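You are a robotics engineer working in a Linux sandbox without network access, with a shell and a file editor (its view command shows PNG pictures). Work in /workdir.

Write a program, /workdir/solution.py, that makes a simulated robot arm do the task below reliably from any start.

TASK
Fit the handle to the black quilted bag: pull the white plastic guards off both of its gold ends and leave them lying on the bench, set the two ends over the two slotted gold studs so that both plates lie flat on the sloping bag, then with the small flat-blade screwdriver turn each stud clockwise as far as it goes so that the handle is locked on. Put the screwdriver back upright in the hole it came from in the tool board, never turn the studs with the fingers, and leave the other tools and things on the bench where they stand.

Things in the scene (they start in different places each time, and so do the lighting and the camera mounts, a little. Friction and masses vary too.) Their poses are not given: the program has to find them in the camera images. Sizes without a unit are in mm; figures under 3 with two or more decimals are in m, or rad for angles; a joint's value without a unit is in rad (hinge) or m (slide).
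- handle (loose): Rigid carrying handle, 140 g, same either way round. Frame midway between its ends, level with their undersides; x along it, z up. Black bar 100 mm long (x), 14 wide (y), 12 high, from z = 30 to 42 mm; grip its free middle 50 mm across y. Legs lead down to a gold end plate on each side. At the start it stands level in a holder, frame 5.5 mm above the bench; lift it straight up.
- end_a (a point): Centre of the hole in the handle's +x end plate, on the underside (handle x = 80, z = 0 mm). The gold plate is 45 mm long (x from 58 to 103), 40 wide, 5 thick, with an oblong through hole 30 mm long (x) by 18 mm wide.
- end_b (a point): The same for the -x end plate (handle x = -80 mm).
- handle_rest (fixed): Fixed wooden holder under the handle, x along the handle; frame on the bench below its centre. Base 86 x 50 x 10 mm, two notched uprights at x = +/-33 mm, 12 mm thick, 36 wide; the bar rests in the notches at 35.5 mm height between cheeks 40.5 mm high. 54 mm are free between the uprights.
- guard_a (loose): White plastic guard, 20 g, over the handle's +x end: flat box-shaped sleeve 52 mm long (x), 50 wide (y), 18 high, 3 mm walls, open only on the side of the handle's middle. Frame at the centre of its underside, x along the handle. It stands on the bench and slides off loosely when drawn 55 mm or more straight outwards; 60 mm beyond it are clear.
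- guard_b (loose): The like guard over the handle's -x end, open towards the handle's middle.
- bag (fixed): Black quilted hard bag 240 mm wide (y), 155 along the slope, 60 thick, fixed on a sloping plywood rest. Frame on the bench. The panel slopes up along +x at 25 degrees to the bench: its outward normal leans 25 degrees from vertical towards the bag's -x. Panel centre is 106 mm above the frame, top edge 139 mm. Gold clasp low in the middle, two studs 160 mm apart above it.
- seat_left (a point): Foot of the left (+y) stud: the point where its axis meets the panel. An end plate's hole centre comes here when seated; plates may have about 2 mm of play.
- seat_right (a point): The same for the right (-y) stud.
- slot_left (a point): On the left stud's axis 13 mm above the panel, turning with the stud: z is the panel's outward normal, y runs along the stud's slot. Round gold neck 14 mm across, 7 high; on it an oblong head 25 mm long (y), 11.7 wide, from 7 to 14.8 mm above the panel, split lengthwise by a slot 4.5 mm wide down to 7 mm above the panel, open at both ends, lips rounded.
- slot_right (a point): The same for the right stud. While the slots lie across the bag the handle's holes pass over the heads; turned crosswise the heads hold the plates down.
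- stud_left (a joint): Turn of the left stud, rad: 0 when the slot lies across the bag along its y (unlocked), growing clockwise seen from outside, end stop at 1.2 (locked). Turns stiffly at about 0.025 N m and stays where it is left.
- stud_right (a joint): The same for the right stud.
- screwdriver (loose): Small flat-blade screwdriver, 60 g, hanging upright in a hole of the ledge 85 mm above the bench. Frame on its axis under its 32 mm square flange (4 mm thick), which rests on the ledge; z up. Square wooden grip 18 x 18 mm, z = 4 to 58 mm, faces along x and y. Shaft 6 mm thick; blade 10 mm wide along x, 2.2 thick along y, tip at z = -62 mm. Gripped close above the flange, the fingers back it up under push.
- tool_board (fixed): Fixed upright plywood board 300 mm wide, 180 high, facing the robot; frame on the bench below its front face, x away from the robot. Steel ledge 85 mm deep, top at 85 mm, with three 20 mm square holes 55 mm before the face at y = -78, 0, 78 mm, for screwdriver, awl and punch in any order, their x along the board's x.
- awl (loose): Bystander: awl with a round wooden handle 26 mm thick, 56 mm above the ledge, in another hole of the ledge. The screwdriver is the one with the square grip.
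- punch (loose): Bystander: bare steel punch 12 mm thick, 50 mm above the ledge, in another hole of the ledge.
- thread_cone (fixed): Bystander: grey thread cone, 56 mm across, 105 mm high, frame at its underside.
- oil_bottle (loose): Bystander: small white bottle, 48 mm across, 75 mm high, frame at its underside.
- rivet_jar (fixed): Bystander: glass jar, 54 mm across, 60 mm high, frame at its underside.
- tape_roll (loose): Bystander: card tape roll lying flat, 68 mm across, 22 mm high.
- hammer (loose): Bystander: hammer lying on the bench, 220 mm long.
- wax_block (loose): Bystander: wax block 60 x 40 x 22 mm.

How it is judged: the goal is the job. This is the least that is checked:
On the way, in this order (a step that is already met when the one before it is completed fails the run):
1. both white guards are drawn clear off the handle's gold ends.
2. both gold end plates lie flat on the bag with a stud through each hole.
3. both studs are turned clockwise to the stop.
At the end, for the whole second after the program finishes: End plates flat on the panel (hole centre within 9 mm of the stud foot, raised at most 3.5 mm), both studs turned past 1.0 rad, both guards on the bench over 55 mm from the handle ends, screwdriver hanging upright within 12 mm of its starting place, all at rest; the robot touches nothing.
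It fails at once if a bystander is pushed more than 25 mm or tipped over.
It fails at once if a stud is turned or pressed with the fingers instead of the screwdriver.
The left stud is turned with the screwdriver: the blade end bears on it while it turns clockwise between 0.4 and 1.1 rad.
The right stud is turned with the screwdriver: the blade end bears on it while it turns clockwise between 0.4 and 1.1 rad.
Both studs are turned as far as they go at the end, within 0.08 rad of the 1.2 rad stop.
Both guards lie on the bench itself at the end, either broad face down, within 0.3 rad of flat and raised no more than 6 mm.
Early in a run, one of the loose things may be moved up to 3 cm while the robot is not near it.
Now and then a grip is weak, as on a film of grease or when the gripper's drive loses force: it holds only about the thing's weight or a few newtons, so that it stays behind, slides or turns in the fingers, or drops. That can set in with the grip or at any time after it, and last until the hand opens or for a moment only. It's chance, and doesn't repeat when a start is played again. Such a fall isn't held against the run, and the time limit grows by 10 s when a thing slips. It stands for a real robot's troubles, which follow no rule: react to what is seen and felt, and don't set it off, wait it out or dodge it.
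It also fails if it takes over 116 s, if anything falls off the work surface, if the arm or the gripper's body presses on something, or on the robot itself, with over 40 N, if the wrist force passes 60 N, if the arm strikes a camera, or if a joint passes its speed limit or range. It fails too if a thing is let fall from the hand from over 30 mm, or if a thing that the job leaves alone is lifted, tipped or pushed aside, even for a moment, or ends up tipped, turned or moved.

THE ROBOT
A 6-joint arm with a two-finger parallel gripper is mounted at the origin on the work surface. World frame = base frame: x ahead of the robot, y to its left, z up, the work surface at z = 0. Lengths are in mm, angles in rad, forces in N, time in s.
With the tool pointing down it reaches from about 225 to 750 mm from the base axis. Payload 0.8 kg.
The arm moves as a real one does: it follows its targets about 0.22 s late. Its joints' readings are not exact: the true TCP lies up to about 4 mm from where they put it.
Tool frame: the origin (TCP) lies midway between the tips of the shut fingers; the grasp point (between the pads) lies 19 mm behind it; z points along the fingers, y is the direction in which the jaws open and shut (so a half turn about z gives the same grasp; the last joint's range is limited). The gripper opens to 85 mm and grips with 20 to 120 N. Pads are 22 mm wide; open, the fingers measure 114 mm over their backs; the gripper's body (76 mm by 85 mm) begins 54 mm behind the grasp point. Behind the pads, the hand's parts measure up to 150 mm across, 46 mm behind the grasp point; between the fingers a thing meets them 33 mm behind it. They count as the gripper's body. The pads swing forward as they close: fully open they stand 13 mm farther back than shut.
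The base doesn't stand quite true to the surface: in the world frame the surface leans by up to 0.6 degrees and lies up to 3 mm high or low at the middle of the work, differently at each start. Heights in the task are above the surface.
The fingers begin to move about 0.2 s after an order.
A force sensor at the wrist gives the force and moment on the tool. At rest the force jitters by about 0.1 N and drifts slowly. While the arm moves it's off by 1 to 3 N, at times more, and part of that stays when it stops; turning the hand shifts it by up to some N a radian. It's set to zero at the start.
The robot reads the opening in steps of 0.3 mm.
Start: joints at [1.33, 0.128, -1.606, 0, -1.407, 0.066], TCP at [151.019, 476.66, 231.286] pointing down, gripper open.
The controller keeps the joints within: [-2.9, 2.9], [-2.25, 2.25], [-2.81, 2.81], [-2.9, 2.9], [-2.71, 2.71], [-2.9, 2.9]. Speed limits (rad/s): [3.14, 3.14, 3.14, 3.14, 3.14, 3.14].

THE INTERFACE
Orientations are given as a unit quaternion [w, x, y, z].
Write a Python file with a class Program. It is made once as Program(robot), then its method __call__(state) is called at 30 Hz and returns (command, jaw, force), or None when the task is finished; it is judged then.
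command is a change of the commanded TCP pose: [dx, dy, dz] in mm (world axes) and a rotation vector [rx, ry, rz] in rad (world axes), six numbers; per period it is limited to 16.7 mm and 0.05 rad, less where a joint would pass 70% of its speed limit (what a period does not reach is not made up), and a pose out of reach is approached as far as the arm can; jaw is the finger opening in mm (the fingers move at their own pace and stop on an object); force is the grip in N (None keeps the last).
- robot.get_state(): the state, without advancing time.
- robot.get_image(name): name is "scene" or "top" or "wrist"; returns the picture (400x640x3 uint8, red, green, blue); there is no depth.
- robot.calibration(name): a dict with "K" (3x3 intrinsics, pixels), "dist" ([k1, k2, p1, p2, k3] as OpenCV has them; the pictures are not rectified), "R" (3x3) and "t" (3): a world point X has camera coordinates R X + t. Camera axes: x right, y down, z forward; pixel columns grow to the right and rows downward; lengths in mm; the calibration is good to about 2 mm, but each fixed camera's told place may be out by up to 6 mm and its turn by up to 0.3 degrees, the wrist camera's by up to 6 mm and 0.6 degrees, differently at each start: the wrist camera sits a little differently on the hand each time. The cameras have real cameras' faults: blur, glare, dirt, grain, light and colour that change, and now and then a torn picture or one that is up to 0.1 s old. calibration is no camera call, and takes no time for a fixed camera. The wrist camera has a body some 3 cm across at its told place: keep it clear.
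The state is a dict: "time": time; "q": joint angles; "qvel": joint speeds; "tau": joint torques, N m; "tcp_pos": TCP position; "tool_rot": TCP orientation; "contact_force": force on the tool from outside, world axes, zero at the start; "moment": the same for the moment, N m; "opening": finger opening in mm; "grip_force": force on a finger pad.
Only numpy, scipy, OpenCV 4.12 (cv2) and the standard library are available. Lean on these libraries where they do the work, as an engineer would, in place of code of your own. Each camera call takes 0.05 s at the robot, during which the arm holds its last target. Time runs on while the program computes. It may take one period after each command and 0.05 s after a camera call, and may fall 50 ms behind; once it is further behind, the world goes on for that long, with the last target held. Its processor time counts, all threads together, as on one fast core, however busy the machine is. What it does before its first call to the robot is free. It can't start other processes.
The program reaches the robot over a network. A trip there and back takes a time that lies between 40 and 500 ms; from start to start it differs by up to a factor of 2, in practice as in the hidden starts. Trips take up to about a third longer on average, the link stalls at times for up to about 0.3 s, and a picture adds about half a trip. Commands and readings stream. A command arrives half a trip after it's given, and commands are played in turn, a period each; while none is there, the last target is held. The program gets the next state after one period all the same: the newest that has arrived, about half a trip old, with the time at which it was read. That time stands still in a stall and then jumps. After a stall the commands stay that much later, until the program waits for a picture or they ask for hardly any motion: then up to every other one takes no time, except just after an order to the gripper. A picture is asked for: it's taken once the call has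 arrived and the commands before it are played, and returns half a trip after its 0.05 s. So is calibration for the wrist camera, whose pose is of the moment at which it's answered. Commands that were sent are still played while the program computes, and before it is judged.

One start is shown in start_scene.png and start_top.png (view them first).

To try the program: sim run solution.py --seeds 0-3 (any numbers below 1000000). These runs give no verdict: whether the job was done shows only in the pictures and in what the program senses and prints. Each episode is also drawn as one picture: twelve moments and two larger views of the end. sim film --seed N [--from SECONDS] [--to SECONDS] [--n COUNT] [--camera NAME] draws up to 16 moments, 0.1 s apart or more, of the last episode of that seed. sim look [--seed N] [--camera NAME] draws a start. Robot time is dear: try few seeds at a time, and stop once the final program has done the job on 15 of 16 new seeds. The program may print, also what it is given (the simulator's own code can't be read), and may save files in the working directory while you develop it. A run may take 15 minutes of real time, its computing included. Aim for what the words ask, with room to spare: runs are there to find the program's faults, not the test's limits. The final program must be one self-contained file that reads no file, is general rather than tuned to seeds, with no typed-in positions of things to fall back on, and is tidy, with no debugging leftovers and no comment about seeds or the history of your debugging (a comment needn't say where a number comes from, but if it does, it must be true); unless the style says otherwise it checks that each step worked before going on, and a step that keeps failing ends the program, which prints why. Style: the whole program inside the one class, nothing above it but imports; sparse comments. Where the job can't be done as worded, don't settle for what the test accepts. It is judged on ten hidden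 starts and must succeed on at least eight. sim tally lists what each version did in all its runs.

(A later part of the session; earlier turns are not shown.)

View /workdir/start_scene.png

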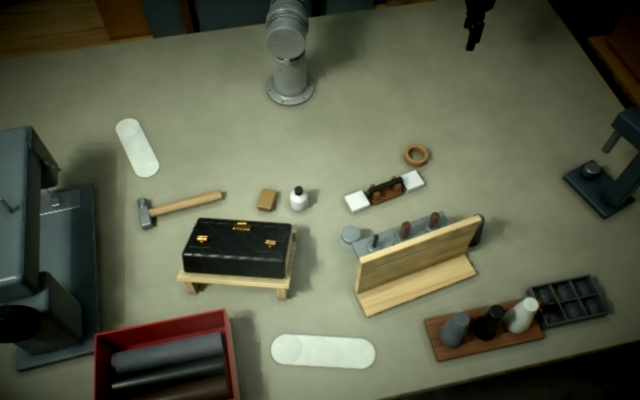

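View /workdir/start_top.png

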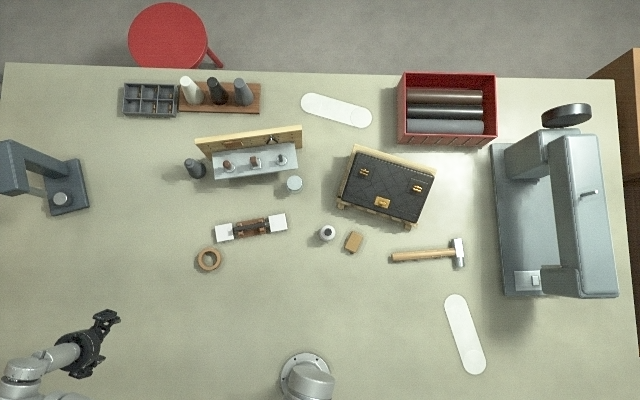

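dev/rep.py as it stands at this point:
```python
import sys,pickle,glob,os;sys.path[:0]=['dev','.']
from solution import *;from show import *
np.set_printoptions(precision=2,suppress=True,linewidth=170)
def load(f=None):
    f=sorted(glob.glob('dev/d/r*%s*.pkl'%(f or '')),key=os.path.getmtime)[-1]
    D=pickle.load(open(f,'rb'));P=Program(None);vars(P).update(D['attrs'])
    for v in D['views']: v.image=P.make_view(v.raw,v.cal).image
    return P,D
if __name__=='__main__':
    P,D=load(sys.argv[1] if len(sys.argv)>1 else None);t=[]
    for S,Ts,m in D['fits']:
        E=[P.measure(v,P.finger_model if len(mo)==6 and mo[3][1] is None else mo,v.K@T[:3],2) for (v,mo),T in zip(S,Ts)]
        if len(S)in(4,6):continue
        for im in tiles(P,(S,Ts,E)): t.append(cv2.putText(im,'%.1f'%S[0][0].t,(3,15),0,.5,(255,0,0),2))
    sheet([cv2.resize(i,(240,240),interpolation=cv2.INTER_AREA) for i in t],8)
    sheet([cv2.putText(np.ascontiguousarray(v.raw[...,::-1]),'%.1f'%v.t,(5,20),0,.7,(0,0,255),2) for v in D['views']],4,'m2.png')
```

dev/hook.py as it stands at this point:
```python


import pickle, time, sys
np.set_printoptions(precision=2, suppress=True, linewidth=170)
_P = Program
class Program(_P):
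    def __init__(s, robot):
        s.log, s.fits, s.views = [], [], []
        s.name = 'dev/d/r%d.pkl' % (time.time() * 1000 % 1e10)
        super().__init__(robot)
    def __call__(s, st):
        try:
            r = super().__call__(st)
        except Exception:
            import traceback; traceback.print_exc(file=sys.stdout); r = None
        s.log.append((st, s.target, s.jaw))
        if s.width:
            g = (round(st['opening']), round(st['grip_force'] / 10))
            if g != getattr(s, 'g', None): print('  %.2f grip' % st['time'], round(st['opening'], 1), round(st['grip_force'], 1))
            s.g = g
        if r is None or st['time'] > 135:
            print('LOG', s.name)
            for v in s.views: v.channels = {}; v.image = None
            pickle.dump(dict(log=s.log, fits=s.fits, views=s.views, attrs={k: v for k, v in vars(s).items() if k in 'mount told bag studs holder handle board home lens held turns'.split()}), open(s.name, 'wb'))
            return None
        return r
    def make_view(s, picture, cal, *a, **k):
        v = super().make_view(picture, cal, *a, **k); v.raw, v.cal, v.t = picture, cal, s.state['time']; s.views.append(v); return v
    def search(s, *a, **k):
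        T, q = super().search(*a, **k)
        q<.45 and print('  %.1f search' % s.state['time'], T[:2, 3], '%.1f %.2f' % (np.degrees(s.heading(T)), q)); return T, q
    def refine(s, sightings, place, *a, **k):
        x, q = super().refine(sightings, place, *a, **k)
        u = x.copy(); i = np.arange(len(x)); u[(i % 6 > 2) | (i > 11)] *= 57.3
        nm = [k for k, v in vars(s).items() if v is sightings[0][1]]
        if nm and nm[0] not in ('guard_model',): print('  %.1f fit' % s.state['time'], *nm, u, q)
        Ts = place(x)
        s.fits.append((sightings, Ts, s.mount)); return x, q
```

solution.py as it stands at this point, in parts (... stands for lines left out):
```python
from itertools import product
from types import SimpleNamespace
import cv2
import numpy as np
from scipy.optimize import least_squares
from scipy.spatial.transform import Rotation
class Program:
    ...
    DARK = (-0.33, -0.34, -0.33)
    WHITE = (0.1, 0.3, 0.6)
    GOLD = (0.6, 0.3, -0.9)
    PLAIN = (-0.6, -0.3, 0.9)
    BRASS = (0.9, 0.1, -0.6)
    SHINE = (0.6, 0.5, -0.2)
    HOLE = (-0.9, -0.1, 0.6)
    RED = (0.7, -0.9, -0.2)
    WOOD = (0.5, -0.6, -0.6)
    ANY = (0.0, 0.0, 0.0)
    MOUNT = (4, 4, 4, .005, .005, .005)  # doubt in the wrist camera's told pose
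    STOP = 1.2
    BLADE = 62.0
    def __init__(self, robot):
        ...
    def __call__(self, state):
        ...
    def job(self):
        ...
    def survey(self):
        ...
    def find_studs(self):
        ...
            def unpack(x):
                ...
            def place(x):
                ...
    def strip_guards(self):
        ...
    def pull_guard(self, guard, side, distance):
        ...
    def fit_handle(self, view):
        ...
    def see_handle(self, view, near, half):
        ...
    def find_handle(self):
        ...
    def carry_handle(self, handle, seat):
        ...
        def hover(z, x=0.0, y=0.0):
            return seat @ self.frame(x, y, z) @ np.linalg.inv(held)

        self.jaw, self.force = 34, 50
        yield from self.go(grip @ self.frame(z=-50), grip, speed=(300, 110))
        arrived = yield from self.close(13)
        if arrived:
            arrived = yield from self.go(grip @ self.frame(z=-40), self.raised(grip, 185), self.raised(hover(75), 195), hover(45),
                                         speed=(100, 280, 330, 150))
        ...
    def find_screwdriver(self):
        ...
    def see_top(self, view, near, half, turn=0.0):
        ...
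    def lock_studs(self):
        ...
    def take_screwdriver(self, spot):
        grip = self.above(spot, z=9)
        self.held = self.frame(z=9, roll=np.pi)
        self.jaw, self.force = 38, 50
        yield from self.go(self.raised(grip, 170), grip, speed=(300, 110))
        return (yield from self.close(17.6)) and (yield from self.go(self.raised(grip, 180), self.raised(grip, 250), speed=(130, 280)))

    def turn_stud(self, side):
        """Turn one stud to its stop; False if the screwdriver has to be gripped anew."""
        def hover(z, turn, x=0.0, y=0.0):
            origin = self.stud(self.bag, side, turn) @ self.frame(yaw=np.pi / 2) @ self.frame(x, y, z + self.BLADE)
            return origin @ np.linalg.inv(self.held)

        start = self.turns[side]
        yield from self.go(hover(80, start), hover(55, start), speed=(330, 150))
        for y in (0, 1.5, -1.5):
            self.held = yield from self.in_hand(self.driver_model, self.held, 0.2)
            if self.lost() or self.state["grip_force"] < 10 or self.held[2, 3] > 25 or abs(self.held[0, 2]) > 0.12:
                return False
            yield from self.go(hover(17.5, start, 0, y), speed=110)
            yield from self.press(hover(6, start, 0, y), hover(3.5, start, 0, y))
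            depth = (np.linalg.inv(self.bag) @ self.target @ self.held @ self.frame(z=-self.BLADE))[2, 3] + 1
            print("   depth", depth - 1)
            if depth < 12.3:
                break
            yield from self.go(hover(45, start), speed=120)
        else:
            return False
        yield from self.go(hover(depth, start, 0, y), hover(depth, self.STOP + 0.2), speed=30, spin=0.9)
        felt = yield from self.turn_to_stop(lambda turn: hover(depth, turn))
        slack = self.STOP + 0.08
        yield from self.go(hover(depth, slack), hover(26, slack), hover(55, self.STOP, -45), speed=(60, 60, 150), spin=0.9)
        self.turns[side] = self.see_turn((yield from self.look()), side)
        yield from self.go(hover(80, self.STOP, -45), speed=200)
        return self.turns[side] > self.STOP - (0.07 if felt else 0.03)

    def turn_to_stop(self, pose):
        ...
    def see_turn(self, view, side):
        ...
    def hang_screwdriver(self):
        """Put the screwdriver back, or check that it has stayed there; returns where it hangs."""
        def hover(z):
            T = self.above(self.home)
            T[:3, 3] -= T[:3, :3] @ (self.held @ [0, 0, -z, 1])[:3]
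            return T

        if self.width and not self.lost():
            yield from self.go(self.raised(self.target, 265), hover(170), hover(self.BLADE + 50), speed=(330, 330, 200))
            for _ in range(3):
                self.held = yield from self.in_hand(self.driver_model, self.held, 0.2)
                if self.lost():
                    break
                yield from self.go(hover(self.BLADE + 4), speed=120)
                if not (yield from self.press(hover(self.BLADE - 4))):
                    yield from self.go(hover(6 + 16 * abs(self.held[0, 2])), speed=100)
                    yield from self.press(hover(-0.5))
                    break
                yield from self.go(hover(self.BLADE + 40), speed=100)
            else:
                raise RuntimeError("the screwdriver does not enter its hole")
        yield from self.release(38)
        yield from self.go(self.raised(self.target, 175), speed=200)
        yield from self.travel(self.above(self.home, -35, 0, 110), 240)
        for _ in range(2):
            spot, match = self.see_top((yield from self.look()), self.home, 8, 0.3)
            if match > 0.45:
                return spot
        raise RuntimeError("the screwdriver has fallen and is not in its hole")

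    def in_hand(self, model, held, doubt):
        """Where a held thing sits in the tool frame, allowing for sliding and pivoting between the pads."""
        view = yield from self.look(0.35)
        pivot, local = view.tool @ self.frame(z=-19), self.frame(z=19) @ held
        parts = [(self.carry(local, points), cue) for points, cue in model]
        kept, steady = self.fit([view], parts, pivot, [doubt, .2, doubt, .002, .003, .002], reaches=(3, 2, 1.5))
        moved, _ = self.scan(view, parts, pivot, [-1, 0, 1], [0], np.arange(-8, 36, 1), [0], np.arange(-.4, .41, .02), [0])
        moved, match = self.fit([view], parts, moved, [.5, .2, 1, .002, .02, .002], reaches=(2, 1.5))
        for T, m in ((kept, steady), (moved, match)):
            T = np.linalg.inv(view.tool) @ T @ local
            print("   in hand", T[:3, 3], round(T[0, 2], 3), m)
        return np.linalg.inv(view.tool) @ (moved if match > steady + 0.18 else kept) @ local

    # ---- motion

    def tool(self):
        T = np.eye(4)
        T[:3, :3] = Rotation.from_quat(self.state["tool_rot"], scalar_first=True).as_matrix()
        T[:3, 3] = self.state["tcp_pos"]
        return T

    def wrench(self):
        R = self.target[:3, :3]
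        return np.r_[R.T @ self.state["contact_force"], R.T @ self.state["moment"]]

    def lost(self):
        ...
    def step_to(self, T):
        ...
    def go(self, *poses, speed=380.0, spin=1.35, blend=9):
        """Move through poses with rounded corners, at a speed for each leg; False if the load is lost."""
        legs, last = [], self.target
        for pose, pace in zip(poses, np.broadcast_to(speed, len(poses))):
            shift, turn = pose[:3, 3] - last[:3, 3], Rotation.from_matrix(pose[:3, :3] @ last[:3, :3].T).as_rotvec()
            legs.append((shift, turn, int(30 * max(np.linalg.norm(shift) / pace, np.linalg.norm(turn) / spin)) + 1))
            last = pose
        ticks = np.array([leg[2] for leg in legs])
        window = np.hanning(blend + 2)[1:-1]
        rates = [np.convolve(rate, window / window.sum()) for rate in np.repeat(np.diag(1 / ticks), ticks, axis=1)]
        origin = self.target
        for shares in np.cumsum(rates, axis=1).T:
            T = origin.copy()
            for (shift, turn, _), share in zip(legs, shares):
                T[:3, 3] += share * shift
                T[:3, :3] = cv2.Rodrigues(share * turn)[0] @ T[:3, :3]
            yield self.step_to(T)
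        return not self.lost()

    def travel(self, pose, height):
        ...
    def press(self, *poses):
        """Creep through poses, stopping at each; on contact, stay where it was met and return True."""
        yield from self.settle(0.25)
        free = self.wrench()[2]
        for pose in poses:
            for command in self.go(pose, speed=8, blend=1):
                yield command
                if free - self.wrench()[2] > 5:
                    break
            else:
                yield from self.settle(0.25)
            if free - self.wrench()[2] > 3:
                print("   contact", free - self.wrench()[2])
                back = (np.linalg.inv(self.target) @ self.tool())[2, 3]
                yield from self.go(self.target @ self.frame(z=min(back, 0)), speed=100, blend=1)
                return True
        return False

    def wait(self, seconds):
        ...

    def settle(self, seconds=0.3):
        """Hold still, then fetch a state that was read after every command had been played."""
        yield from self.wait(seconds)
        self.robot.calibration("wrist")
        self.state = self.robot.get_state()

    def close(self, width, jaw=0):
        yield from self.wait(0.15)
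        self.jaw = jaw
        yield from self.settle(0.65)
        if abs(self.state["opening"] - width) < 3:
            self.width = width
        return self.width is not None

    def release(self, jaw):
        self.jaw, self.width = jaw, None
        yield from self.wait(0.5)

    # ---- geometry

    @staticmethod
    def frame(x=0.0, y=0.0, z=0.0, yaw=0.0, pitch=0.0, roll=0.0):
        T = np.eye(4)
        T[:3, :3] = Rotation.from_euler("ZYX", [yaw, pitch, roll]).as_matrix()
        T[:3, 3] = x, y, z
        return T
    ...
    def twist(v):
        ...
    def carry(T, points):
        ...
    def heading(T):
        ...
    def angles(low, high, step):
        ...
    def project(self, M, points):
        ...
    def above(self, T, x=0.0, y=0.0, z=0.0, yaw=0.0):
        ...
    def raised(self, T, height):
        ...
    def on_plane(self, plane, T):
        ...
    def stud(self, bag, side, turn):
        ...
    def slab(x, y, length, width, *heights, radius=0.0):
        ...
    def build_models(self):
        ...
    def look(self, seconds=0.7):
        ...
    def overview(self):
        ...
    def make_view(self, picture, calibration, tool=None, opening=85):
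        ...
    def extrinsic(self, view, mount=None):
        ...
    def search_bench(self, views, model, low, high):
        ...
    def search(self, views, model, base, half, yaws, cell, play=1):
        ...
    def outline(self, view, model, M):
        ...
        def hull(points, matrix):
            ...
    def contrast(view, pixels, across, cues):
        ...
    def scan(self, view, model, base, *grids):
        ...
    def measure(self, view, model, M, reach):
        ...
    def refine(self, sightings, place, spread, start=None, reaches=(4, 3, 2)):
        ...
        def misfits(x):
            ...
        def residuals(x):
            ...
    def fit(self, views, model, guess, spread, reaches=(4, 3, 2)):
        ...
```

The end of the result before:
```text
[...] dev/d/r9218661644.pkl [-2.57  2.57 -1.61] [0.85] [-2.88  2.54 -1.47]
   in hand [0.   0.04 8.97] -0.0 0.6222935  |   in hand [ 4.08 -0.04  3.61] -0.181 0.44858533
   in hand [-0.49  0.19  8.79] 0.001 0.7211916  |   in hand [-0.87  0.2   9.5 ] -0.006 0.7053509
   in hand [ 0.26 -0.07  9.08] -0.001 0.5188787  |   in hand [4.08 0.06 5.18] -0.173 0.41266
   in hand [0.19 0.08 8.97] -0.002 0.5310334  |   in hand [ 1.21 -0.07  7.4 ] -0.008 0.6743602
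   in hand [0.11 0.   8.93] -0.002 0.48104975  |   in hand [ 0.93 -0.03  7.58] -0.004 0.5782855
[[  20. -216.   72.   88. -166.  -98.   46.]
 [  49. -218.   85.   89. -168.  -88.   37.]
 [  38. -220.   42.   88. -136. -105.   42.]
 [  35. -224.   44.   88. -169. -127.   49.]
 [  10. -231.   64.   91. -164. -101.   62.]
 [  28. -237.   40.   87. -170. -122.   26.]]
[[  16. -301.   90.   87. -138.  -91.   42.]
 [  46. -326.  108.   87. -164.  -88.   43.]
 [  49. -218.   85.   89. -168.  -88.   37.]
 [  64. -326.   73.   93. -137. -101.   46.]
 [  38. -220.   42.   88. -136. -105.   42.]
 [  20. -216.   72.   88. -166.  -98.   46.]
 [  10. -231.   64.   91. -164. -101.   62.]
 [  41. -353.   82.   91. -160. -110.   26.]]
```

```bash
cd /workdir; python3 - <<'E'
s=open('dev/hook.py').read()
s=s.replace("        if r is None or st['time'] > 135:","""        if r is not None and s.width:
            s.cnt = getattr(s, 'cnt', {}); k = s.cnt[s.width] = s.cnt.get(s.width, 0) + 1
            for w, at, n in INJECT:
                if w == s.width and at <= k < at + n:
                    r = (r[0], w + 5, r[2])
                    if k == at: print('  %.1f INJECT' % st['time'], s.target[:3, 3])
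        if r is None or st['time'] > 135:""").replace("if nm and nm[0] not in ('guard_model',)","if nm and nm[0] not in ('guard_model','top_model')")
open('dev/hook.py','w').write(s)
E
cat > dev/run.sh <<'E'
cd /workdir; (cat solution.py dev/hook.py; echo "INJECT = [$2]") > dev/dbg.py; sim run dev/dbg.py --seeds $1
E
sh dev/run.sh 5 "(13,44,7),(17.6,1,9)"; sh dev/run.sh 6 "(13,85,7)"
```

```text
seed 5: ran (43.62 s, 1.49 s of it while the program computed)
  peaks (forces smoothed over 0.04 s; joint_speed as a share of its limit): {'wrist_N': 8.26, 'joint_speed': 0.48}
  printed:
      0.6 fit finger_model [-4.08 -1.44 -1.77 -0.09  0.04  0.01] [0.94]
      5.1 fit stud_model [-4.06 -1.45 -1.78 -0.05  0.07  0.02  0.64 -2.47 -3.56 -0.05  0.01 -0.    1.46  3.84] [0.84 0.94 0.96 0.94]
      7.7 fit stud_model [-4.05 -1.51 -1.68  0.17  0.18 -0.05  0.81 -1.75 -3.73 -0.13  0.02  0.12  1.39  3.95] [0.81 0.94 0.94 0.9  0.21 0.94]
      9.3 fit stud_model [-4.15 -1.56 -1.55  0.23 -0.08 -0.13  0.49 -1.08 -2.26  0.06 -0.13  0.13  1.66  3.91] [0.86 0.94 0.86 0.9  0.92 0.9  0.95 0.87]
      12.1 fit holder_model [-0.76  0.22  0.75  0.02 -0.08  0.4 ] [0.7]
      22.2 fit handle_model [-1.51 -0.26 -0.73 -0.02  0.26  0.02] [0.82]
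      24.08 grip 13.1 52.9
      24.35 grip 13.4 29.9
      25.7 INJECT [490.87  55.36 190.95]
      26.18 grip 16.1 0.0
      26.23 grip 17.8 0.0
      26.42 grip 15.5 0.0
      26.46 grip 9.6 0.0
      26.49 grip 4.7 0.0
      26.52 grip 0.6 0.0
      26.56 grip 0.0 0.0
      30.7 search [440.46 194.78] 78.4 0.20
      30.7 fit handle_model [0.92 0.   0.55 0.   0.05 0.11] [0.06]
      32.5 search [476.   0.] 60.0 0.27
      32.5 search [ 698.92 -163.5 ] 67.0 0.18
      36.3 search [478.95  -6.9 ] 73.5 0.23
      36.3 fit handle_model [ 0.7   0.36 -0.6   0.   -0.14 -0.2 ] [0.02]
      38.5 search [ 690.87 -161.6 ] 68.3 0.23
      38.5 fit handle_model [ 2.8   2.02 -0.43 -0.    0.15  0.71] [0.19]
      41.3 search [476.   0.] 60.0 0.28
      41.3 search [ 698.92 -163.5 ] 67.0 0.17
    Stopped: the handle has fallen and is not found standing on its plates
    LOG dev/d/r9219093870.pkl
seed 5 drawn, picture: /workdir/pics/film_13_5.png
1 run
seed 6: ran (55.31 s, 1.51 s of it while the program computed)
  peaks (forces smoothed over 0.04 s; joint_speed as a share of its limit): {'wrist_N': 50.33, 'joint_speed': 0.48}
  printed:
      0.5 fit finger_model [-0.27 -1.77  5.13 -0.3   0.09  0.34] [0.86]
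      5.1 fit stud_model [-0.22 -1.76  5.17 -0.32  0.21  0.33 -1.26  0.1   3.59  0.02  0.19 -0.76  5.74  4.56] [0.91 0.91 0.67 0.88]
      7.8 fit stud_model [-0.43 -1.92  5.75 -0.02  0.09  0.22 -1.77  0.98  2.32  0.14  0.3  -0.62  5.79  4.54] [0.93 0.9  0.67 0.93 0.95 0.81]
      9.7 fit stud_model [-0.36 -1.93  5.57  0.05  0.13  0.28 -1.69  1.13  2.02  0.19  0.35 -0.66  5.9   4.57] [0.91 0.9  0.67 0.93 0.95 0.9  0.94 0.81]
      12.7 fit holder_model [ 0.72  1.08  3.46  0.04  0.02 -0.4 ] [0.72]
      23.2 fit handle_model [-0.11  0.04 -0.77 -0.01  0.34  0.14] [0.89]
      25.18 grip 13.1 52.5
      28.2 INJECT [ 598.   -228.78  177.59]
       in hand [-1.23  0.   17.18] 0.001 0.110344686
       in hand [-5.88 -0.01 51.33] 0.192 0.16957031
      29.02 grip 1.2 1.9
      29.06 grip 0.3 7.5
      29.57 grip 0.3 16.4
      29.80 grip 0.3 26.0
      32.49 grip 0.0 3.6
      32.52 grip 0.0 11.6
      32.54 grip 0.0 16.5
       contact 6.289341673028481
      37.0 search [ 633.77 -246.14] 70.8 0.20
      37.0 fit handle_model [-0.02 -1.47  1.28  0.01 -0.22  0.15] [0.17]
      38.1 search [ 634.26 -244.72] 70.8 0.19
      38.1 fit handle_model [-1.37 -1.38  1.35  0.01 -0.1   0.18] [0.18]
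      41.0 search [488.28 210.27] 85.6 0.20
      41.0 fit handle_model [-0.43 -0.01  0.58  0.    0.14  0.  ] [0.03]
      42.9 search [ 700. -120.] 160.0 0.29
      42.9 search [ 649.15 -293.25] 11.2 0.24
      47.6 search [ 689.62 -117.82] -21.5 0.29
      47.6 fit handle_model [ 0.15  0.93 -0.57  0.   -0.19 -0.29] [0.09]
      49.8 search [ 650.69 -294.44] 6.5 0.22
      49.8 fit handle_model [-1.38  0.85  1.4  -0.    0.24 -0.89] [0.18]
      52.8 search [ 700. -120.] 160.0 0.27
      52.8 search [ 649.15 -293.25] 11.2 0.25
    Stopped: the handle has fallen and is not found standing on its plates
    LOG dev/d/r9219192897.pkl
seed 6 drawn, picture: /workdir/pics/film_14_6.png
1 run
```

```bash
cd /workdir; python3 - <<'E'
import sys;sys.path.insert(0,'dev')
from rep import *
t=[]
for f in ('093870','192897'):
    P,D=load(f);V=[v for v in D['views'] if v.t>27]
    t+=[cv2.putText(np.ascontiguousarray(v.raw[...,::-1]),'%.1f'%v.t,(5,20),0,.7,(0,0,255),2) for v in V[:6]]
sheet(t,3)
for st,T,j in D['log'][::3]:
    if 28<st['time']<36: print('%.1f'%st['time'],round(st['opening'],1),round(st['grip_force'],1),st['contact_force'],(np.linalg.inv(P.bag)@T)[:3,3],j)
E
```

View /workdir/m.png

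```text
28.1 13.1 51.4 [-0.18 -0.4  -1.18] [ 0.   -0.   62.46] 0
28.2 13.1 51.4 [-0.19 -0.05 -0.84] [ 0. -0. 62.] 0
28.2 13.1 51.4 [-0.08 -1.11 -1.3 ] [ 0. -0. 62.] 0
28.3 13.1 51.4 [ 0.7  -1.3  -0.59] [ 0. -0. 62.] 0
28.5 13.1 51.4 [ 0.33 -0.09 -1.4 ] [ 0. -0. 62.] 0
29.1 0.3 7.5 [-0.94  0.94  1.57] [-0.    0.04 61.03] 0
29.2 0.3 8.3 [-1.2   1.01  2.34] [-0.    0.29 55.72] 0
29.3 0.3 8.6 [-1.5   1.31  3.  ] [-0.    0.68 47.1 ] 0
29.4 0.3 9.0 [-1.73  1.58  3.72] [-0.    1.04 39.13] 0
29.5 0.3 10.7 [-3.26  1.92  7.5 ] [-0.   1.2 35.5] 0
29.6 0.3 16.4 [-7.14  3.76 20.15] [-0.    1.22 35.18] 0
29.7 0.3 21.5 [-8.08  4.11 33.61] [-0.    1.22 35.18] 0
29.8 0.3 24.8 [-3.34  2.13 40.95] [-0.    1.22 35.18] 0
30.1 0.3 28.4 [ 7.63 -1.82 43.82] [-0.    1.22 34.65] 0
30.2 0.3 28.5 [ 7.65 -2.06 44.12] [-0.    1.22 33.86] 0
30.3 0.3 28.4 [ 7.71 -2.27 44.09] [-0.    1.22 33.07] 0
30.4 0.3 28.4 [ 7.66 -2.24 44.07] [-0.    1.22 32.27] 0
30.5 0.3 28.7 [ 7.46 -2.28 44.62] [-0.    1.22 31.48] 0
30.6 0.3 28.7 [ 8.08 -2.38 44.28] [-0.    1.22 30.69] 0
30.7 0.3 29.2 [ 9.54 -2.57 44.67] [-0.    1.22 29.9 ] 0
30.8 0.3 29.7 [ 9.63 -2.79 45.56] [-0.    1.22 29.11] 0
30.8 0.3 29.8 [ 9.79 -2.75 45.72] [-0.    1.22 28.32] 0
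31.0 0.3 30.3 [10.62 -3.36 46.4 ] [-0.    1.22 27.52] 0
31.1 0.3 30.7 [11.35 -3.66 46.64] [-0.    1.22 26.73] 0
31.2 0.3 30.1 [13.24 -4.95 45.48] [-0.    1.22 25.94] 0
31.3 0.3 29.8 [15.11 -5.36 44.53] [-0.    1.22 25.15] 0
31.4 0.3 30.2 [15.5  -5.79 45.11] [-0.    1.22 24.36] 0
31.5 0.3 30.5 [16.05 -6.39 45.2 ] [-0.    1.22 23.57] 0
31.6 0.3 30.7 [16.72 -6.44 45.47] [-0.    1.22 22.77] 0
31.7 0.0 30.9 [17.82 -6.73 45.55] [-0.    1.22 21.98] 0
31.8 0.0 31.0 [18.28 -6.89 45.72] [-0.    1.22 21.19] 0
31.9 0.0 31.2 [18.63 -6.87 46.12] [-0.    1.22 20.4 ] 0
32.0 0.0 30.2 [20.32 -7.1  44.72] [-0.    1.22 19.61] 0
32.1 0.0 29.8 [21.37 -8.54 44.61] [-0.    1.22 18.82] 0
32.2 0.0 28.6 [23.01 -9.74 42.91] [-0.    1.22 18.02] 0
32.3 0.0 27.0 [ 24.64 -11.41  41.87] [-0.    1.22 17.23] 0
32.4 0.0 25.8 [27.6  -9.09 40.58] [-0.    1.22 16.44] 0
32.5 0.0 11.6 [ 3.97 -2.42 31.96] [-0.    1.22 16.18] 0
32.6 0.0 15.3 [ 6.14 -0.39 37.81] [-0.    1.22 16.18] 0
32.7 0.0 16.3 [ 4.76 -2.37 39.86] [-0.    1.22 16.18] 0
33.1 0.0 18.2 [ 3.65  0.71 42.91] [-0.    1.22 15.43] 0
33.2 0.0 18.3 [ 2.37 -1.52 42.93] [-0.    1.22 14.68] 0
33.3 0.0 18.2 [ 2.51 -1.77 42.95] [-0.    1.22 13.93] 0
33.4 0.0 18.7 [ 1.85 -2.03 43.78] [-0.    1.22 13.18] 0
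33.5 0.0 18.7 [ 2.12 -2.36 44.32] [-0.    1.22 13.18] 0
33.5 0.0 19.7 [ 1.38 -1.34 45.83] [-0.    1.22 13.18] 0
33.7 0.0 20.2 [ 0.82 -0.81 46.69] [-0.    1.22 16.43] 0
34.0 0.0 19.5 [ 3.12 -0.35 46.32] [ 0.    1.21 26.19] 0
34.1 0.0 17.8 [ 6.1  -0.21 43.99] [ 0.    1.21 29.45] 40
34.2 0.0 15.4 [ 9.33 -5.37 40.86] [ 0.    1.21 29.45] 40
34.3 0.0 0.1 [ 3.09 -1.1  13.08] [ 0.    1.21 29.45] 40
34.4 0.0 0.0 [-0.5   0.81 -1.96] [ 0.    1.21 29.45] 40
34.5 0.0 0.0 [ 0.09 -0.16  0.02] [ 0.    1.21 29.45] 40
34.6 12.0 0.0 [-0.12  0.19  0.18] [ 0.    1.21 29.92] 40
34.7 25.7 0.0 [-0.22  0.29  0.14] [ 0.    1.21 35.34] 40
34.8 39.4 1.4 [-4.17  1.09 -2.78] [ 0.    1.2  47.22] 40
34.9 40.0 2.3 [-4.61  0.7  -3.09] [ 0.    1.19 60.08] 40
35.0 40.0 2.4 [-4.71  0.77 -4.28] [ 0.    1.19 68.  ] 40
35.1 40.0 0.0 [ 0.4   0.12 -0.9 ] [ 0.    1.19 69.45] 40
35.2 40.0 0.0 [ 0.59  0.33 -0.14] [ 0.    0.67 73.2 ] 85
35.3 40.0 0.0 [ 0.15  0.47 -0.04] [ 0.   -2.18 93.7 ] 85
35.4 40.0 0.0 [ 0.19  0.27 -0.21] [  0.    -6.63 125.75] 85
35.5 40.0 0.0 [-0.13  0.07  0.47] [  0.    -9.48 146.24] 85
35.6 40.0 0.0 [ 0.38 -0.08 -0.66] [  0. -10. 150.] 85
35.7 53.1 0.0 [ 0.69  0.24 -1.55] [  0. -10. 150.] 85
35.8 68.9 0.0 [-0.05  0.05 -1.22] [  0. -10. 150.] 85
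35.9 80.0 0.0 [-0.1   0.37  0.85] [  0. -10. 150.] 85
36.0 85.0 0.0 [-0.31  0.08  0.71] [  0. -10. 150.] 85
```

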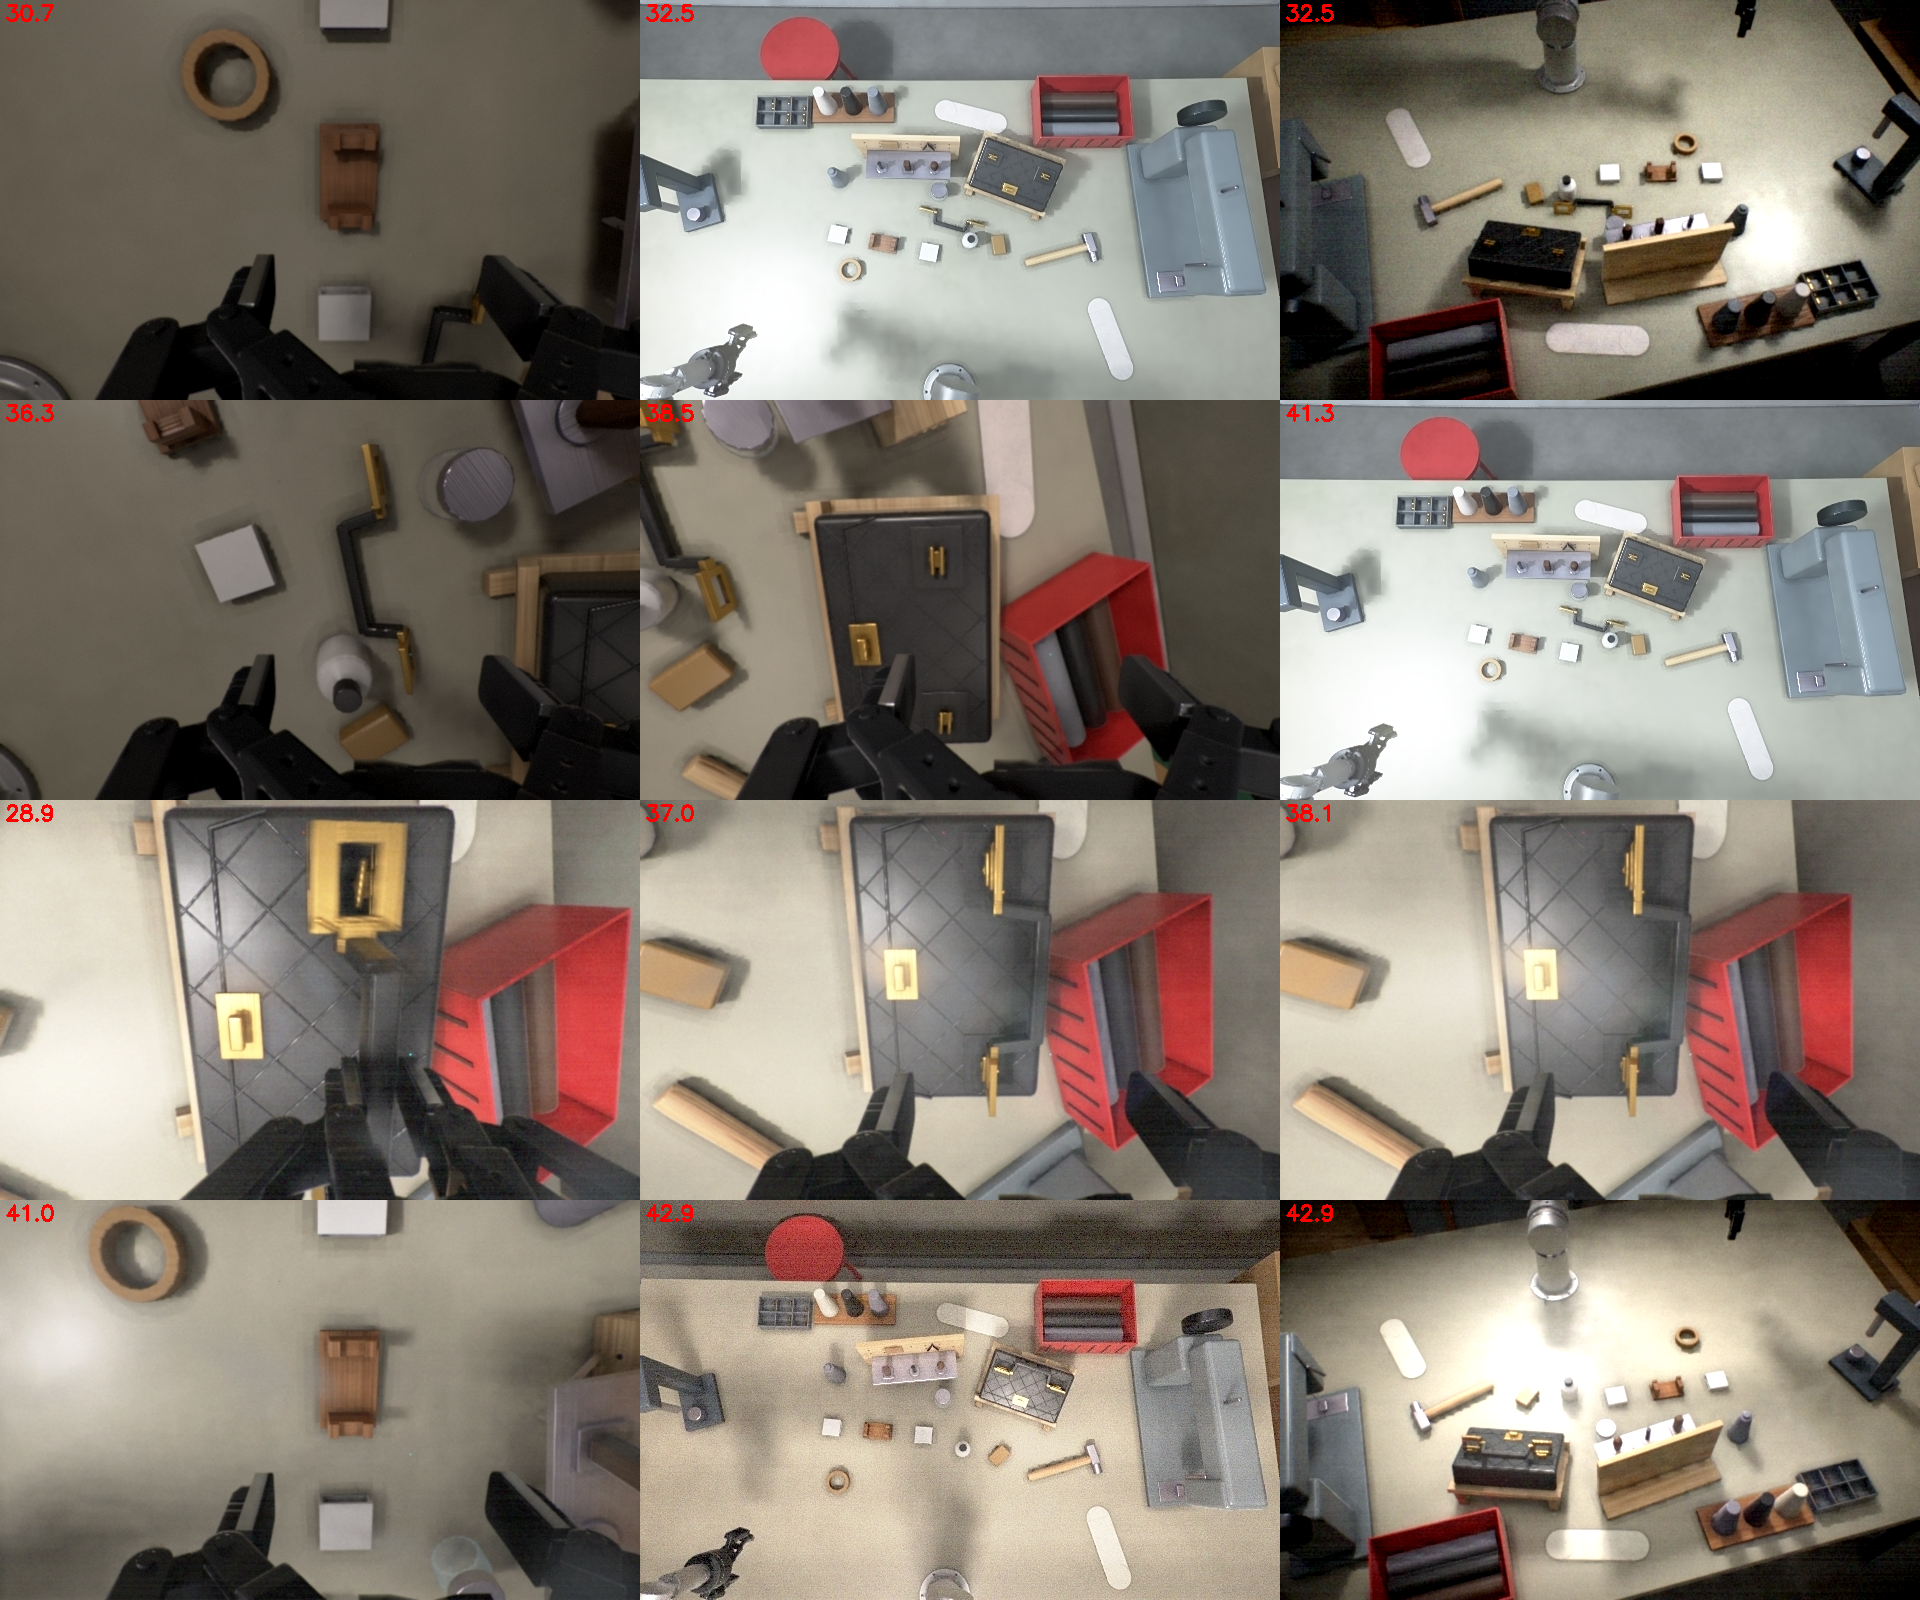

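```bash
cd /workdir; python3 - <<'E'
s=open('solution.py').read()
def rep(a,b,n=1):
    global s
    assert s.count(a)>=1,a
    s=s.replace(a,b)
def cut(a,b,new):
    global s
    i=s.index(a);j=s.index(b,i);s=s[:i]+new+s[j:]
cut("    def in_hand","    # ---- motion",'''    def in_hand(self, model, held, doubt):
        """Where a held thing sits in the tool frame, allowing for sliding and pivoting between the pads."""
        local = self.frame(z=19) @ held
        parts = [(self.carry(local, points), cue) for points, cue in model]
        for _ in range(3):
            view = yield from self.look(0.35)
            if self.lost():
                break
            pivot = view.tool @ self.frame(z=-19)
            kept, steady = self.fit([view], parts, pivot, [doubt, .2, doubt, .002, .003, .002], reaches=(3, 2, 1.5))
            moved, _ = self.scan(view, parts, pivot, [-1, 0, 1], [0], np.arange(-8, 36, 1), [0], np.arange(-.4, .41, .02), [0])
            moved, match = self.fit([view], parts, moved, [.5, .2, 1, .002, .02, .002], reaches=(2, 1.5))
            for T, m in ((kept, steady), (moved, match)):
                T = np.linalg.inv(view.tool) @ T @ local
                print("   in hand", T[:3, 3], round(T[0, 2], 3), m)
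            if max(steady, match) > 0.4:
                return np.linalg.inv(view.tool) @ (moved if match > steady + 0.2 else kept) @ local
        return held

''')
rep("""        for shares in np.cumsum(rates, axis=1).T:
""","""        for shares in np.cumsum(rates, axis=1).T:
            if self.lost():
                break
""")
rep("at a speed for each leg; False if the load is lost.","at a speed for each leg; stops with False if the load is lost.")
rep("""        free = self.wrench()[2]
        for pose in poses:""","""        free = max(self.wrench()[2], -4)
        for pose in poses:""")
rep("""            else:
                yield from self.settle(0.25)
            if free""","""            else:
                yield from self.settle(0.25)
            if free""")
cut("    def close(","    def release",'''    def close(self, width, jaw=0):
        """Grip something of the given width; a grip that feels weak is made anew."""
        for _ in range(3):
            yield from self.wait(0.15)
            self.jaw = jaw
            yield from self.settle(0.65)
            if abs(self.state["opening"] - width) > 3:
                break
            if self.state["grip_force"] > self.force / 2:
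                self.width = width
                return True
            yield from self.release(width + 8)
        return False

''')
rep("speed=(100, 280, 330, 150))","speed=(100, 250, 320, 150), blend=15)")
rep("speed=(130, 280))","speed=(130, 250), blend=15)")
rep("speed=(330, 150))","speed=(320, 150), blend=15)")
rep("speed=(330, 330, 200))","speed=(250, 320, 200), blend=15)")
open('solution.py','w').write(s)
E
sh dev/run.sh 100-107 > dev/o1.txt; grep -vE "fit (stud|holder|ledge|finger|handle)|stud angle 1.[12]" dev/o1.txt
```

```text
seed 100: ran (80.58 s, 1.35 s of it while the program computed)
  peaks (forces smoothed over 0.04 s; joint_speed as a share of its limit): {'wrist_N': 20.85, 'joint_speed': 0.54}
  printed:
      24.62 grip 13.1 52.7
       in hand [ 0.15 -0.   16.53] -0.001 0.86900544
       in hand [ 0.16  0.01 16.79] -0.005 0.862469
       contact 20.789460921315328
      42.15 grip 17.5 49.9
       in hand [ 0.12 -0.14  9.15] 0.001 0.61795616
       in hand [-0.49 -0.07 11.03] -0.018 0.6312362
       contact 6.283406560940775
       depth 7.616363472648217
       turn 0.42 [ 0.08  1.1   1.72 -0.3  -0.14 -0.1 ] -0.018760462598925137 17.52
       in hand [ 0.23 -0.22  9.13] -0.0 0.6027512
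       in hand [ 0.34 -0.24  9.22] -0.005 0.61219156
       contact 6.965531333082275
       depth 7.489602480540043
       turn 0.42 [ 0.38  1.31  1.58 -0.44 -0.07 -0.11] -0.039895434856938895 17.52
       in hand [ 0.13 -0.29  9.17] 0.001 0.69090515
       in hand [ 0.   -0.25  9.27] 0.004 0.68116885
       contact 3.488615136823622
    Handle fitted and locked, screwdriver back in its hole.
    LOG dev/d/r9219357107.pkl
seed 101: ran (81.41 s, 1.68 s of it while the program computed)
  peaks (forces smoothed over 0.04 s; joint_speed as a share of its limit): {'wrist_N': 16.32, 'joint_speed': 0.61}
  printed:
      25.07 grip 13.1 53.0
       in hand [ 0.47  0.12 16.67] -0.0 0.8145417
       in hand [ 0.46  0.02 15.6 ] 0.012 0.82650596
       contact 11.32905383719375
      42.22 grip 17.5 49.3
       in hand [ 0.23 -0.16  9.01] -0.002 0.76271325
       in hand [-0.15 -0.23 10.87] -0.032 0.8507894
       contact 6.46770519350837
       depth 6.997920074495056
       turn 0.42 [-1.49 -4.63  1.    1.2  -0.77 -0.14] -0.02430911854200752 17.52
       in hand [ 0.38 -0.21  8.99] -0.004 0.7474062
       in hand [ 1.01 -0.21  7.9 ] 0.002 0.76664203
       contact 15.614967321101824
       depth 8.464939305061847
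       turn 0.42 [-1.5  -4.56  3.2   1.16 -0.79 -0.13] -0.04226928565132393 17.52
       in hand [ 0.56 -0.17  8.93] -0.006 0.77538145
       in hand [ 0.87 -0.22  8.54] -0.009 0.7616081
       contact 4.944008839026733
    Handle fitted and locked, screwdriver back in its hole.
    LOG dev/d/r9219357100.pkl
seed 102: ran (81.32 s, 1.57 s of it while the program computed)
  peaks (forces smoothed over 0.04 s; joint_speed as a share of its limit): {'wrist_N': 18.35, 'joint_speed': 0.58}
  printed:
      24.98 grip 13.1 52.8
       in hand [ 0.48  0.09 16.58] -0.0 0.87476057
       in hand [ 0.45  0.04 15.2 ] 0.016 0.88204825
       contact 10.70877482410686
      36.1 search [ 595.37 -224.6 ] 69.1 0.42
      42.19 grip 17.5 49.6
       in hand [ 0.03 -0.08  8.94] -0.001 0.5898412
       in hand [ 0.68 -0.13  7.96] -0.023 0.5890701
       contact 13.394889266022858
       depth 7.578515585992619
       turn 0.42 [-1.71 -2.18  2.79  0.46 -0.71 -0.13] -0.018737186172404358 17.52
       in hand [ 0.01 -0.12  8.88] -0.002 0.4374852
       in hand [ 4.   -0.02 13.1 ] -0.171 0.4047446
       contact 17.45328679307551
       depth 8.121197251972987
       turn 0.42 [-0.46 -1.31  3.57  0.21 -0.38 -0.12] -0.026300318670437323 17.52
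       in hand [ 0.1  -0.17  8.8 ] -0.004 0.72025156
       in hand [ 0.27 -0.21  8.75] -0.016 0.7445312
       contact 5.282023036210151
    Handle fitted and locked, screwdriver back in its hole.
    LOG dev/d/r9219357104.pkl
seed 103: ran (78.07 s, 1.42 s of it while the program computed)
  peaks (forces smoothed over 0.04 s; joint_speed as a share of its limit): {'wrist_N': 14.44, 'joint_speed': 0.63}
  printed:
      0.4 search [688.  92.] 4.0 0.28
      24.25 grip 13.1 52.2
       in hand [ 0.81  0.24 16.31] -0.001 0.7811693
       in hand [ 0.81  0.21 16.14] -0.0 0.7813359
       contact 5.37364093110749
      40.92 grip 17.5 49.8
       in hand [ 0.22 -0.06  9.13] -0.0 0.56269073
       in hand [ 0.76 -0.16  9.83] -0.02 0.6734605
       contact 7.320229746976114
       depth 7.118618371418634
       turn 0.42 [-1.44 -4.92  2.08  1.29 -0.65 -0.12] -0.020999599179416448 17.52
       in hand [ 0.42 -0.11  9.15] -0.002 0.59987867
       in hand [ 1.21 -0.21  8.27] -0.003 0.6714016
       contact 3.1882539110205657
       depth 6.509125149376402
       turn 0.42 [-1.58 -3.97  2.08  1.05 -0.6  -0.11] -0.010671009587800689 17.52
       in hand [ 0.58 -0.14  9.19] -0.002 0.56058747
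       in hand [ 0.95 -0.11  9.84] -0.022 0.52480936
       contact 4.417621369058446
    Handle fitted and locked, screwdriver back in its hole.
    LOG dev/d/r9219357096.pkl
seed 104: ran (47.03 s, 0.83 s of it while the program computed)
  peaks (forces smoothed over 0.04 s; joint_speed as a share of its limit): {'wrist_N': 6.95, 'joint_speed': 0.54}
  printed:
      25.02 grip 13.1 53.0
       in hand [ 0.29 -0.04 16.85] -0.0 0.92017514
       in hand [ 0.3  -0.08 15.96] 0.013 0.91352844
       contact 3.7939556886447385
    Stopped: the screwdriver cannot be told from the other tools
    LOG dev/d/r9219502565.pkl
seed 105: ran (80.53 s, 1.2 s of it while the program computed)
  peaks (forces smoothed over 0.04 s; joint_speed as a share of its limit): {'wrist_N': 23.86, 'joint_speed': 0.57}
  printed:
      0.5 search [708. 144.] 4.0 0.44
      24.57 grip 13.1 52.8
       in hand [ 0.59  0.06 17.38] 0.0 0.84181744
       in hand [ 0.56 -0.03 16.04] 0.016 0.8505558
       contact 23.131044607353747
      42.33 grip 17.5 49.3
       in hand [ 0.13 -0.17  9.  ] -0.001 0.65335655
       in hand [-1.28  0.04  9.61] 0.005 0.78924763
       contact 8.13479367856951
       depth 7.064439014116864
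       turn 0.42 [-0.7  -0.37  2.64  0.21 -0.55 -0.1 ] -0.00518498094632001 17.52
       in hand [ 0.32 -0.23  9.08] -0.001 0.57167375
       in hand [-1.22 -0.05  9.48] 0.003 0.83565724
       contact 4.858062095344543
       depth 6.584879389271755
       turn 0.42 [-0.4  -0.46  2.59  0.19 -0.42 -0.1 ] -0.004240735003801919 17.52
       in hand [-1.27  0.06  9.48] 0.003 0.80524653
       in hand [ 0.34 -0.14  8.69] -0.012 0.76834804
    Handle fitted and locked, screwdriver back in its hole.
    LOG dev/d/r9219508795.pkl
seed 106: ran (82.3 s, 1.41 s of it while the program computed)
  peaks (forces smoothed over 0.04 s; joint_speed as a share of its limit): {'wrist_N': 18.1, 'joint_speed': 0.61}
  printed:
      24.88 grip 13.1 52.8
       in hand [ 0.33  0.14 16.86] -0.0 0.911795
       in hand [ 0.33  0.11 16.7 ] -0.002 0.90015614
       contact 5.094693690766129
      42.27 grip 21.0 0.0
      42.62 grip 17.5 49.7
       in hand [-0.41  0.01  8.82] 0.001 0.7412157
       in hand [-0.54 -0.07  9.14] -0.021 0.80386823
       contact 17.43873532255508
       depth 6.260508985644691
       turn 0.42 [-0.57 -3.17  2.09  0.87 -0.55 -0.13] -0.03765745815958197 17.52
       in hand [-0.56 -0.02  8.73] 0.0 0.7413758
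       in hand [-0.94 -0.03  9.9 ] -0.017 0.724154
       contact 5.015898267877491
       depth 6.8484739096966365
       turn 0.42 [-0.37 -1.43  1.5   0.35 -0.49 -0.12] -0.03866126305197295 17.52
       in hand [-0.04 -0.15  8.93] -0.002 0.5950755
       in hand [ 0.93 -0.36  7.86] -0.017 0.8288545
       contact 9.718906855916853
    Handle fitted and locked, screwdriver back in its hole.
    LOG dev/d/r9219509055.pkl
seed 107: ran (82.66 s, 1.41 s of it while the program computed)
  peaks (forces smoothed over 0.04 s; joint_speed as a share of its limit): {'wrist_N': 19.81, 'joint_speed': 0.63}
  printed:
      24.98 grip 13.1 52.8
       in hand [-0.08  0.1  17.2 ] 0.0 0.909643
       in hand [-0.08  0.1  17.08] 0.003 0.9150816
       contact 10.774919937944375
      42.20 grip 17.5 49.3
       in hand [ 0.09 -0.03  8.96] -0.002 0.7301631
       in hand [-0.27 -0.12 10.49] -0.025 0.74184966
       contact 14.381596194761475
       depth 7.986291421225744
       turn 0.42 [-3.49 -5.95 -3.92  1.42 -1.17 -0.09] -0.04635146294430337 17.52
       turn 0.52 [-3.57 -5.52 -1.84  1.32 -1.16 -0.21] -0.04635146294430337 17.52
       in hand [ 0.23 -0.09  8.94] -0.003 0.69403607
       in hand [ 0.1 -0.1 10.7] -0.036 0.61711437
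       contact 5.590430489624544
       depth 10.339889602052097
       turn 0.42 [-4.15 -5.2  -8.86  1.28 -1.33 -0.09] -0.04990073844920129 17.52
       turn 0.52 [-3.04 -5.02 -6.49  1.23 -1.05 -0.19] -0.04990073844920129 17.52
       in hand [ 0.23 -0.18  8.92] -0.004 0.8529399
       in hand [-0.25 -0.13 10.29] -0.021 0.8843555
       contact 5.07355578409662
    Handle fitted and locked, screwdriver back in its hole.
    LOG dev/d/r9219509059.pkl
seed 100 drawn, picture: /workdir/pics/film_22_100.png
seed 101 drawn, picture: /workdir/pics/film_22_101.png
seed 102 drawn, picture: /workdir/pics/film_22_102.png
seed 103 drawn, picture: /workdir/pics/film_22_103.png
seed 104 drawn, picture: /workdir/pics/film_22_104.png
seed 105 drawn, picture: /workdir/pics/film_22_105.png
seed 106 drawn, picture: /workdir/pics/film_22_106.png
seed 107 drawn, picture: /workdir/pics/film_22_107.png
8 run
```

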